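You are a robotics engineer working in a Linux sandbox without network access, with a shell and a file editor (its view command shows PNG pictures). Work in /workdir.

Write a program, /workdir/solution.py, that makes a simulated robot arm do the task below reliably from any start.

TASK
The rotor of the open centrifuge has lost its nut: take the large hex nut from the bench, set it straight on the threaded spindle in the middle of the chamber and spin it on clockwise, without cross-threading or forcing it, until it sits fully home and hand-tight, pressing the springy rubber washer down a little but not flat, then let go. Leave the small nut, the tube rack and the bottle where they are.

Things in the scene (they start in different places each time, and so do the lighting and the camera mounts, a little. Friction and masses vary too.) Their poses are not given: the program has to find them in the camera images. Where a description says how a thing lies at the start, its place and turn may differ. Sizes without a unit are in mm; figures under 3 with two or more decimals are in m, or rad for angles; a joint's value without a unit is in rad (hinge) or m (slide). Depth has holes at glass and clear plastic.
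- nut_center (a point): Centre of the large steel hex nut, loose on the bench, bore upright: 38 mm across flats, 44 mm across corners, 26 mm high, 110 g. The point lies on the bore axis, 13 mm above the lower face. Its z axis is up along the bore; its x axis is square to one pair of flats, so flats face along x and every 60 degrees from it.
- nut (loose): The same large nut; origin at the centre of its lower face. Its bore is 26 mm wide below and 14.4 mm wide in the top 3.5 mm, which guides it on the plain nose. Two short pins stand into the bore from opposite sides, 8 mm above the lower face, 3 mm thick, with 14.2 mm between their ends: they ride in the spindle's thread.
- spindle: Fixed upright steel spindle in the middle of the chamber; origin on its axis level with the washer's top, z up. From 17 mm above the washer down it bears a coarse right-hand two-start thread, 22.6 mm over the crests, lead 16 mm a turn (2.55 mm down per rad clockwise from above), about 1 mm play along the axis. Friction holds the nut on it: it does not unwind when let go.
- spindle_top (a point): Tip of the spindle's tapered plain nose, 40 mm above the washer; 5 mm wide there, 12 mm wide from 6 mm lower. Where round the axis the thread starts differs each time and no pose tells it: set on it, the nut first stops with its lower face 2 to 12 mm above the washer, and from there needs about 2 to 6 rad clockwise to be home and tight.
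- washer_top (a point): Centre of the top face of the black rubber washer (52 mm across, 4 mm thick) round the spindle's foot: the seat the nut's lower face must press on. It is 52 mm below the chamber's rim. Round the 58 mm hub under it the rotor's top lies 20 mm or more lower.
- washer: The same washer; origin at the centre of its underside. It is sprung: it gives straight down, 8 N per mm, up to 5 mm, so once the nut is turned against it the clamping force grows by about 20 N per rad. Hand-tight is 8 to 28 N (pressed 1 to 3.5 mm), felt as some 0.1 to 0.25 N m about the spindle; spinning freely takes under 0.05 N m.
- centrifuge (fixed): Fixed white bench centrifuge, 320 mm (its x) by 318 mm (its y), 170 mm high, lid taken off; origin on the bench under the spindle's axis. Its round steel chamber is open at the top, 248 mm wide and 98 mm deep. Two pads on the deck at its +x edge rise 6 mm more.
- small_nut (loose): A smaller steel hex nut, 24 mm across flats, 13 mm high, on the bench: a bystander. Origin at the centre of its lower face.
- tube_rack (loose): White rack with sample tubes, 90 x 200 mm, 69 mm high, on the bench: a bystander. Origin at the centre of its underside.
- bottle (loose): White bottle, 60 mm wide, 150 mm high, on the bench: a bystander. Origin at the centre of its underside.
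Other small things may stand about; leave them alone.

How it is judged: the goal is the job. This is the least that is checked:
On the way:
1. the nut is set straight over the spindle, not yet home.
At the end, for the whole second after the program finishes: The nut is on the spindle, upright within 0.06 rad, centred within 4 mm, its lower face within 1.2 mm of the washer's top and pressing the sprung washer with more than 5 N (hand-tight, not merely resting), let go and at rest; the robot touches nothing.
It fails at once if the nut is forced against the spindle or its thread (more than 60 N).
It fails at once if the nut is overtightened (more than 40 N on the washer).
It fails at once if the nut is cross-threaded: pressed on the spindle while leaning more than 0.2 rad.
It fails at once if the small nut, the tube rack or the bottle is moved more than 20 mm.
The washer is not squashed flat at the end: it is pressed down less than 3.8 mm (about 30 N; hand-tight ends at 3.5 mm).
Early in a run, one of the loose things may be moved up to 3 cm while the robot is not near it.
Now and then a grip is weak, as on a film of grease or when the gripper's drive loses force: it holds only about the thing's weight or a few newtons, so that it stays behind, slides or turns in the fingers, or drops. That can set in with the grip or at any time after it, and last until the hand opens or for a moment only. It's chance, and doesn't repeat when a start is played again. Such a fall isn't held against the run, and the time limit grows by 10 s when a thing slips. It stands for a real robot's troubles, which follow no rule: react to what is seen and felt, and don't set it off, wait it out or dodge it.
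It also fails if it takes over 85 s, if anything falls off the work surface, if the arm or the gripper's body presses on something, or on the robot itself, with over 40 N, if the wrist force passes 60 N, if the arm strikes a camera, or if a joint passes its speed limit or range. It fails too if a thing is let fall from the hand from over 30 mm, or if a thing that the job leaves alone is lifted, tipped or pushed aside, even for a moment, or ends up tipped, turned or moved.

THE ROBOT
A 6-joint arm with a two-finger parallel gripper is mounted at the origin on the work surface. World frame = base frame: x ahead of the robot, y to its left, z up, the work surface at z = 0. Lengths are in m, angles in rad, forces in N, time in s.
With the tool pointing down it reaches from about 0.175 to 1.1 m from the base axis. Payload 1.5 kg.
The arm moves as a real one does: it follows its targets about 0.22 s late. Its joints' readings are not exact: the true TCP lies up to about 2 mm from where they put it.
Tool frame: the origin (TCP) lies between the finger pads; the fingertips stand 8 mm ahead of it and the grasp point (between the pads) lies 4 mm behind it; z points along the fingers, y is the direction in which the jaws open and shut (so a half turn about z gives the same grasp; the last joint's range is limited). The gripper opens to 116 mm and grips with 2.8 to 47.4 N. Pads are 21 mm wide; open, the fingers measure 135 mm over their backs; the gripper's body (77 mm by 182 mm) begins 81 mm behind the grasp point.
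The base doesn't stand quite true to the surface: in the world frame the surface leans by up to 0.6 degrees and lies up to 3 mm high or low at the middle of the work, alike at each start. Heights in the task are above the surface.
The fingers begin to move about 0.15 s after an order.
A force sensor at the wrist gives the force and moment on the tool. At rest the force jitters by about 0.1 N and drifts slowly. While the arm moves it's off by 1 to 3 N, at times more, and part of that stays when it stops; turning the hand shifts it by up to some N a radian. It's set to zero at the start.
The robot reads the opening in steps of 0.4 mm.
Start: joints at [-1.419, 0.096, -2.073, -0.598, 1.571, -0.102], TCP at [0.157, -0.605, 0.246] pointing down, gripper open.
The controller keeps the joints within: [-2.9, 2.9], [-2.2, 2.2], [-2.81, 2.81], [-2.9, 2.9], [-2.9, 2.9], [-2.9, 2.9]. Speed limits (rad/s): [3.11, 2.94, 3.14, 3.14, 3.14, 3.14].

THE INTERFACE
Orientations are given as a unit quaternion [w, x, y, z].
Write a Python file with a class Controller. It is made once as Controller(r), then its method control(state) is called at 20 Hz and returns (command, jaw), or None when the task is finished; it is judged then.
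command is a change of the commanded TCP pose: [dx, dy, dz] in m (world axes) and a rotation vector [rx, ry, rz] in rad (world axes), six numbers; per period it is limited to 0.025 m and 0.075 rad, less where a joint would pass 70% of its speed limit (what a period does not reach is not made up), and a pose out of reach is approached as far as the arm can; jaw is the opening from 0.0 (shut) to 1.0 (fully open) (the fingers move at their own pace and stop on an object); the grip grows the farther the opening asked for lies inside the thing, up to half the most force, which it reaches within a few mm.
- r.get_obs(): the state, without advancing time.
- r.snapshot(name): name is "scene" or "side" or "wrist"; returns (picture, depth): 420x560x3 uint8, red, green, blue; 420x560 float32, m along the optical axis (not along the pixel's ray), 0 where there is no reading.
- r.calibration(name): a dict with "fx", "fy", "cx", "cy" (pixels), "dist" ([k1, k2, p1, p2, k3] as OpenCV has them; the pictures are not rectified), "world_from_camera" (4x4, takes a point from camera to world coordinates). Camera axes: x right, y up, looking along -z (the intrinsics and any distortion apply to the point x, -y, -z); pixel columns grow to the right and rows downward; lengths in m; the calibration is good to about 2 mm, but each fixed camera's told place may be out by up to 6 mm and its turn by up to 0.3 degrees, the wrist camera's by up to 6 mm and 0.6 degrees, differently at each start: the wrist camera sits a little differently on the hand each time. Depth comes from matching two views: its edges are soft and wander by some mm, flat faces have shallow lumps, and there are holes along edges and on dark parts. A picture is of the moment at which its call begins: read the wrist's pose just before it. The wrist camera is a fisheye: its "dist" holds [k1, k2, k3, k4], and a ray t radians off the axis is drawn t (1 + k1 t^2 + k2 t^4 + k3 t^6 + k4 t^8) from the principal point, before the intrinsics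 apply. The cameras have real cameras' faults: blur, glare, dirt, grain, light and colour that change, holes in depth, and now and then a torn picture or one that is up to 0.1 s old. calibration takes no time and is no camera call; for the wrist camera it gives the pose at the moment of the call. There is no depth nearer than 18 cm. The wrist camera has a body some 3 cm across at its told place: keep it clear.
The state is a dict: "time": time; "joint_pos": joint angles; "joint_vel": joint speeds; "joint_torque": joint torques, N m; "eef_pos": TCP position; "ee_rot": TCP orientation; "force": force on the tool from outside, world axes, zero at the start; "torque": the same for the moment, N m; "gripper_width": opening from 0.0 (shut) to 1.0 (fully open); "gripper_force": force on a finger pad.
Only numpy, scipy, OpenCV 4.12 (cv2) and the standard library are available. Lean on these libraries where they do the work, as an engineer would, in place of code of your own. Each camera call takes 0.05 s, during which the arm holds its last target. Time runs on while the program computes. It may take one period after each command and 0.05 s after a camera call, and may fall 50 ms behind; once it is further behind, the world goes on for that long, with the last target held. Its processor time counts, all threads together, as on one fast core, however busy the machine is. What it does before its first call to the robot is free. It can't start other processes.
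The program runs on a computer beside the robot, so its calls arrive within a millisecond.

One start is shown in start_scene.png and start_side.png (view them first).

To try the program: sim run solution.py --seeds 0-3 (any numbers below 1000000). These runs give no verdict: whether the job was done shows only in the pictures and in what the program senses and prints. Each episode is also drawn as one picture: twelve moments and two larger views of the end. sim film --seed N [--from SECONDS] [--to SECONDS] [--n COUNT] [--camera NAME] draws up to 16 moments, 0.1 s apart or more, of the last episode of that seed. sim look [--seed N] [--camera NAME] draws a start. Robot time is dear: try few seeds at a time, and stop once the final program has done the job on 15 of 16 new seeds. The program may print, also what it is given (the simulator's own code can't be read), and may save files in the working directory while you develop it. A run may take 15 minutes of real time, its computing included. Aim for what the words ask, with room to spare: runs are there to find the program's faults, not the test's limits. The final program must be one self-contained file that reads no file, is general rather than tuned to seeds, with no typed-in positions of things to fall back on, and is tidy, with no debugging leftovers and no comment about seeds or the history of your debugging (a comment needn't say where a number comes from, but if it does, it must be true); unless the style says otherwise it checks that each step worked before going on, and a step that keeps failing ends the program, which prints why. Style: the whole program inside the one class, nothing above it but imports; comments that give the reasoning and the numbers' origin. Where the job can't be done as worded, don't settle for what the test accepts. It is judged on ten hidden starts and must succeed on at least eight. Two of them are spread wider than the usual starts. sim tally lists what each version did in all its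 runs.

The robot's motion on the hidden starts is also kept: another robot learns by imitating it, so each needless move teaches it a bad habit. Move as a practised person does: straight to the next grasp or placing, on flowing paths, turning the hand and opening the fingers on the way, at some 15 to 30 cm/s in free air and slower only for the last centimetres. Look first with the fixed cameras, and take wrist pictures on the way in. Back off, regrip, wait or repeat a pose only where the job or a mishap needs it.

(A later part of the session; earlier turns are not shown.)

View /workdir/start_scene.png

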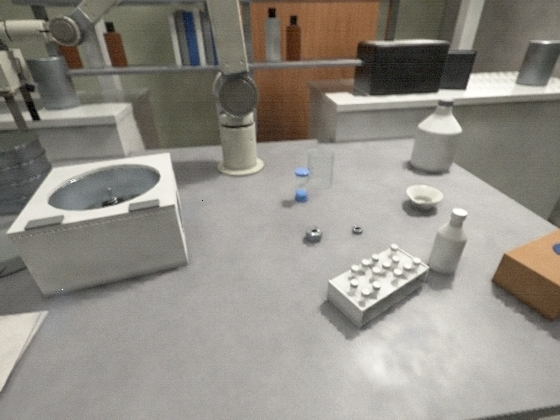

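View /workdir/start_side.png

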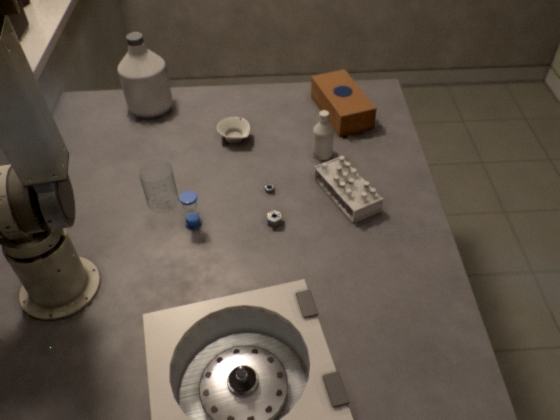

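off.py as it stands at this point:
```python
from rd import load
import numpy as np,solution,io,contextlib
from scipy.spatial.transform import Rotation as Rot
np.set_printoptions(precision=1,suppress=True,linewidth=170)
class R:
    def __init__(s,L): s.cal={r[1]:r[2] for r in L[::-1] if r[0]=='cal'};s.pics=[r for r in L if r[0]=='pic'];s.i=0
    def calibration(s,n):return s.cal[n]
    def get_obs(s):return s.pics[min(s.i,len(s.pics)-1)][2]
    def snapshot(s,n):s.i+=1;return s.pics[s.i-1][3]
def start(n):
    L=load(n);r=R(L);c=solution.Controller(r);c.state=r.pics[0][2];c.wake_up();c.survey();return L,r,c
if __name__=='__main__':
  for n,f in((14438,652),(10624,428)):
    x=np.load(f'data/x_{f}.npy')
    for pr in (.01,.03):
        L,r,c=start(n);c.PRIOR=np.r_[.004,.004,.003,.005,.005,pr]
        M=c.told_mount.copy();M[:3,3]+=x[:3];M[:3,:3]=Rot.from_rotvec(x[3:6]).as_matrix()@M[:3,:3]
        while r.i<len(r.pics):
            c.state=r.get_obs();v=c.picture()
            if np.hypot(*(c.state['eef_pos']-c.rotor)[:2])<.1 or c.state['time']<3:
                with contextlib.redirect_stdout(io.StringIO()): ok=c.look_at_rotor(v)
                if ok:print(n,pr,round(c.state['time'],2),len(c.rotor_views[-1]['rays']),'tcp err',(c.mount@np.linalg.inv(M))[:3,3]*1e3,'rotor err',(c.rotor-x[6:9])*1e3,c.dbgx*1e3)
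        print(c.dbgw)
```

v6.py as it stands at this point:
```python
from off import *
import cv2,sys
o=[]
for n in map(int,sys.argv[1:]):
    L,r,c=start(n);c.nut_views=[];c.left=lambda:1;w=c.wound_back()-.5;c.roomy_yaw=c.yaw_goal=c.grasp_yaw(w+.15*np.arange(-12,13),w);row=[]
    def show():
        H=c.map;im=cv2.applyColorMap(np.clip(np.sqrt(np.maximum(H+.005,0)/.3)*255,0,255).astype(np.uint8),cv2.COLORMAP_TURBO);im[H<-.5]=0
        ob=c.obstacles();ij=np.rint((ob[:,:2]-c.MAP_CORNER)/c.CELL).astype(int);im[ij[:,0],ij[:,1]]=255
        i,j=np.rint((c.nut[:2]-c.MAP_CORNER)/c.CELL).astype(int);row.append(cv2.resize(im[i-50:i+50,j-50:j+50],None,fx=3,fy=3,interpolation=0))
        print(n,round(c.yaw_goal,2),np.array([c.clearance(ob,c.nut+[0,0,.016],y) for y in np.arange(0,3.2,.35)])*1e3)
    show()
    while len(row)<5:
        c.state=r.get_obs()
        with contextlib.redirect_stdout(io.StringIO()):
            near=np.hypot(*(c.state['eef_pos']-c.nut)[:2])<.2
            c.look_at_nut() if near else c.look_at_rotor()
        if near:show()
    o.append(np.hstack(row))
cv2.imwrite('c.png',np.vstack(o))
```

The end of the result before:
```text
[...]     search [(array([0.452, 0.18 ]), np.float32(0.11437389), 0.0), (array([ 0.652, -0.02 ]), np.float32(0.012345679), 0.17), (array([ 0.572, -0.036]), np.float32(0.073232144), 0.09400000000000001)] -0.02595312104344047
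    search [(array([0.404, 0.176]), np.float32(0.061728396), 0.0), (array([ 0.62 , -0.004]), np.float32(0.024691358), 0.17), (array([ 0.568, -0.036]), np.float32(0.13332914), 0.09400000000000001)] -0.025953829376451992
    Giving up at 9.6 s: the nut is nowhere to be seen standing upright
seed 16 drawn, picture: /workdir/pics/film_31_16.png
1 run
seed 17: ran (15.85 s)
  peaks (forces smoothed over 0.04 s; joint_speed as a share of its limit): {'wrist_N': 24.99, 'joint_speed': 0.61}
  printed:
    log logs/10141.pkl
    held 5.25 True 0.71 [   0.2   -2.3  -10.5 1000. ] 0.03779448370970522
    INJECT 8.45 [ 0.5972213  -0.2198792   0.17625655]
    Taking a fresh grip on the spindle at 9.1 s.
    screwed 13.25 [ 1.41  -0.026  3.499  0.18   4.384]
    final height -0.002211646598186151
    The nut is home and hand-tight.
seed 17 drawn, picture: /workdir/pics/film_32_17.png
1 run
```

```bash
cd /workdir; cat i2.txt; python3 rd.py 9591 m a.png
```

View /workdir/pics/film_30_15.png

View /workdir/pics/film_29_14.png

View /workdir/pics/film_31_16.png

```text
seed 15: stopped at 4.50 s: the arm or the gripper's body pressed on something with over 40 N (gripper body/arm wrist3 on centrifuge_c8) (4.5 s)
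  peaks (forces smoothed over 0.04 s; joint_speed as a share of its limit): {'wrist_N': 44.95, 'joint_speed': 0.34}
  printed:
    log logs/9591.pkl
    rotor 1.35 7 -0.13 [-1.3 14.5 70.6] [484.3 -99.1  91.6] [ 0.   0.1  0.1 -0.1 -0.   0.7]
    rotor 1.6 11 0.16 [-12.8  30.8  69.2] [470.1 -68.6  91.7] [-0.4  0.4  0.   0.1 -0.3 -3.5]
    rotor 1.85 12 0.44 [ 11.6 -31.6  69.6] [482.5 -99.8  92.4] [ 0.5  0.2  0.  -0.6  0.2 -3.2]
    rotor 2.1 12 0.72 [ 0.  -2.  69.7] [ 484.1 -101.5   92.2] [ 1.2  1.  -0.  -1.3  0.4 -0.3]
    rotor 2.35 10 0.99 [ 1.4 10.7 70. ] [482.2 -98.9  91.7] [ 0.1 -0.7 -0.  -1.1  0.1 -3. ]
    rotor 2.6 11 1.23 [ 1.9  4.9 70.2] [481.5 -94.7  90.3] [-0.9 -2.8 -0.  -0.5  0.  -3.6]
    nut 2.85 [461.4 120.3  24.8] [0.84 0.73 0.45 0.45 2.02]
    nut 3.1 [462.7 118.6  25.9] [0.8  0.78 0.54 0.45 2.02]
    nut 3.35 [464.2 116.3  26.6] [0.83 0.77 0.53 0.46 2.03]
    nut 3.6 [465.4 114.4  26.8] [0.85 0.79 0.52 0.45 2.03]
    nut 3.85 [485.1 130.   27. ] [0.89 0.81 0.55 0.46 2.03]
    nut: no bore 2.6088861e-17 0.2099658
    nut 4.35 [485.3 131.2  26.9] [0.73 0.8  0.66 0.45 2.03]
seed 15 drawn, picture: /workdir/pics/film_30_15.png
1 run
0.0 ['pick'];
```

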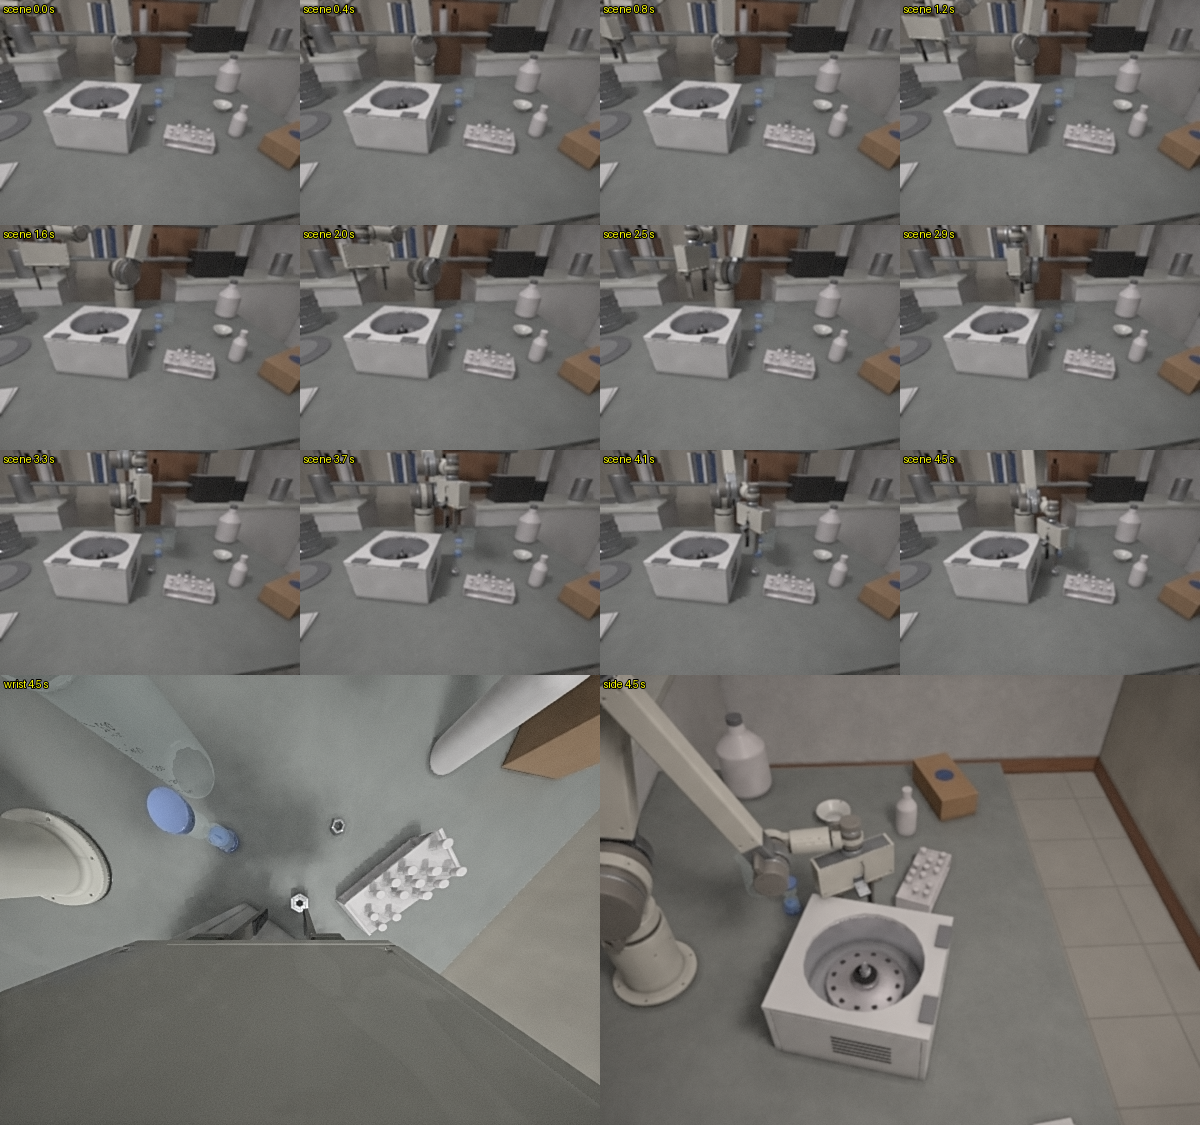

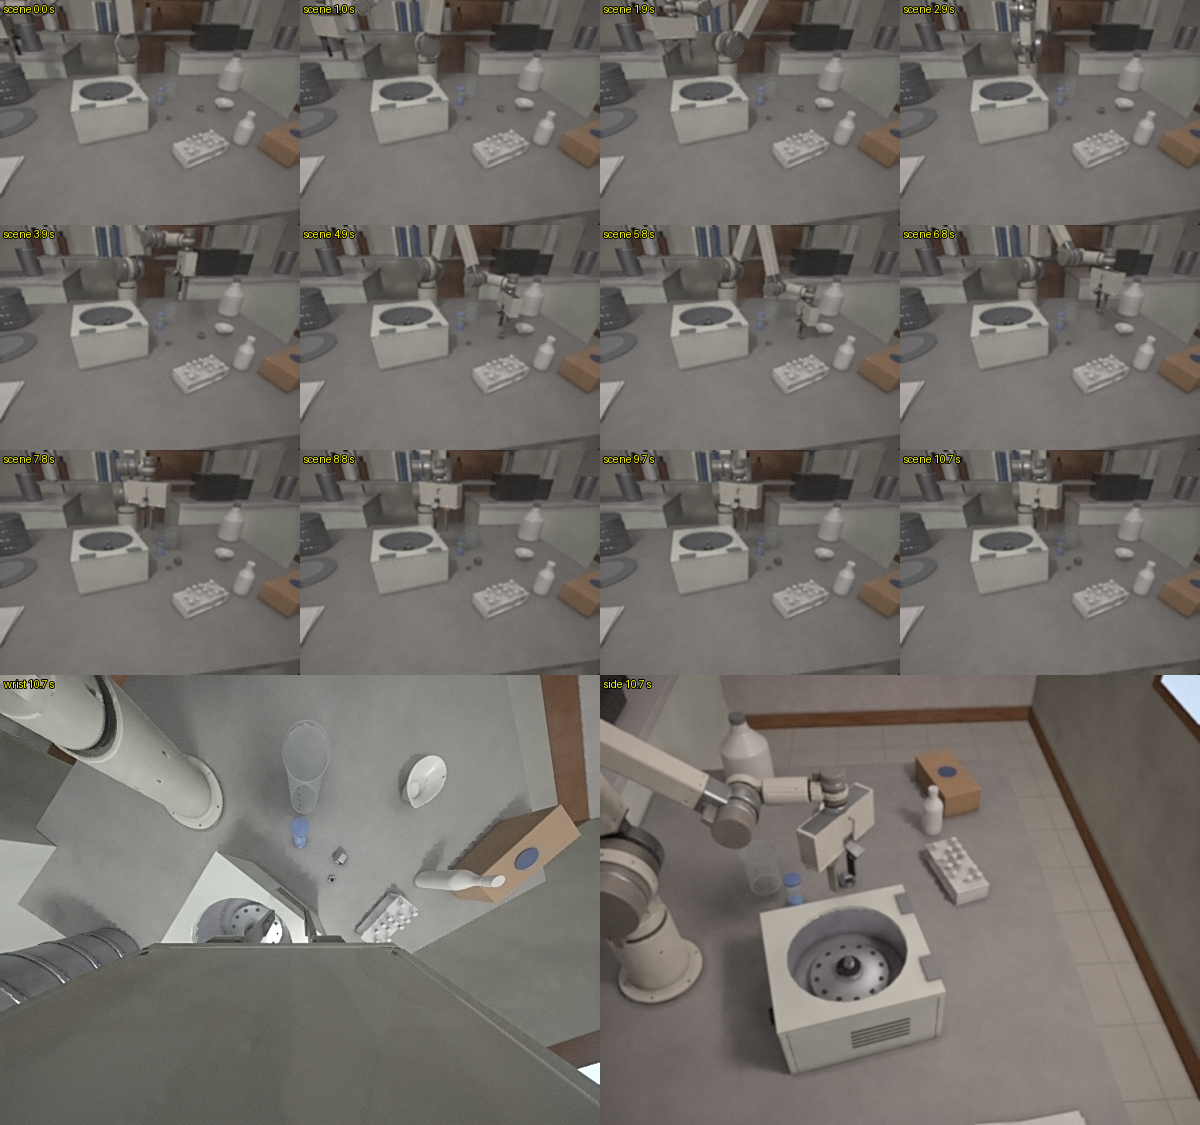

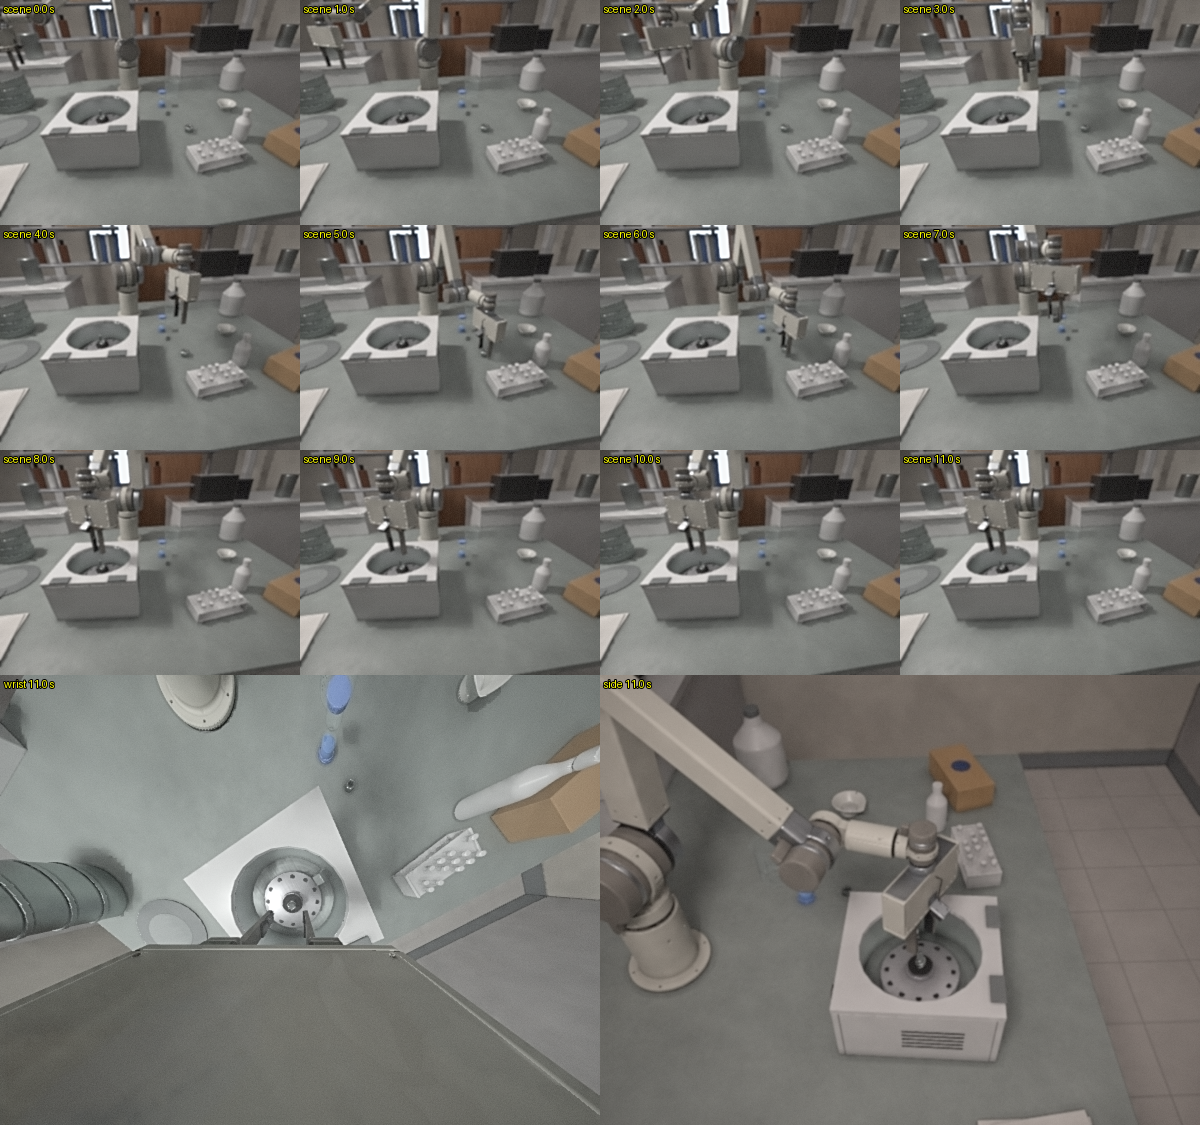

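```bash
cd /workdir; cat > v7.py <<'E'
from off import *
import cv2
Ps=[]
for n in (6089,32233,30013,9591):
    L,r,c=start(n)
    for i,p in enumerate(r.pics):
        if p[1]!='wrist':
            r.i=i;Q=c.fixed_cloud(p[1]);T=c.hand_pose(p[2]);Q=(Q-T[:3,3])@T[:3,:3]
            Q=Q[(np.abs(Q[:,:2])<.15).all(1)&(Q[:,2]<.012)&(Q[:,2]>-.3)];Ps.append((p[1],Q))
def draw(a,b,sel):
    im=np.full((660,620,3),255,np.uint8)
    for k in range(-300,151,10):
        col=(170,)*3 if k%50==0 else (235,)*3
        cv2.line(im,(310+2*k,0),(310+2*k,660),col);y=(620 if b==2 else 330)+2*k;cv2.line(im,(0,y),(620,y),col)
    for nme,Q in Ps:
        Q=Q[sel(Q)];im[((620 if b==2 else 330)+Q[:,b]*2000).astype(int),(310+Q[:,a]*2000).astype(int)]=(0,0,200) if nme=='side' else (200,0,0)
    cv2.drawMarker(im,(310,620 if b==2 else 330),(0,150,0));return im
cv2.imwrite('a.png',np.hstack([draw(0,2,lambda Q:Q[:,2]<1),draw(1,2,lambda Q:Q[:,2]<1),draw(0,1,lambda Q:(Q[:,2]<-.08)&(Q[:,2]>-.165))]))
E
python3 v7.py; python3 v6.py 9591
```

View /workdir/a.png

View /workdir/c.png

```text
9591 2.01 [0. 0. 0. 0. 0. 0. 0. 0. 0. 0.]
9591 2.02 [0.  0.  0.  0.  3.5 0.  0.  0.  0.  0. ]
9591 2.02 [ 0.   0.   0.   1.6 13.6  0.   0.   0.   0.   0. ]
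9591 2.03 [ 0.   0.   0.   1.2 18.1  0.   0.   0.   0.   0. ]
9591 2.03 [ 0.   0.   0.   0.  18.8  0.   0.   0.   0.   0. ]
```

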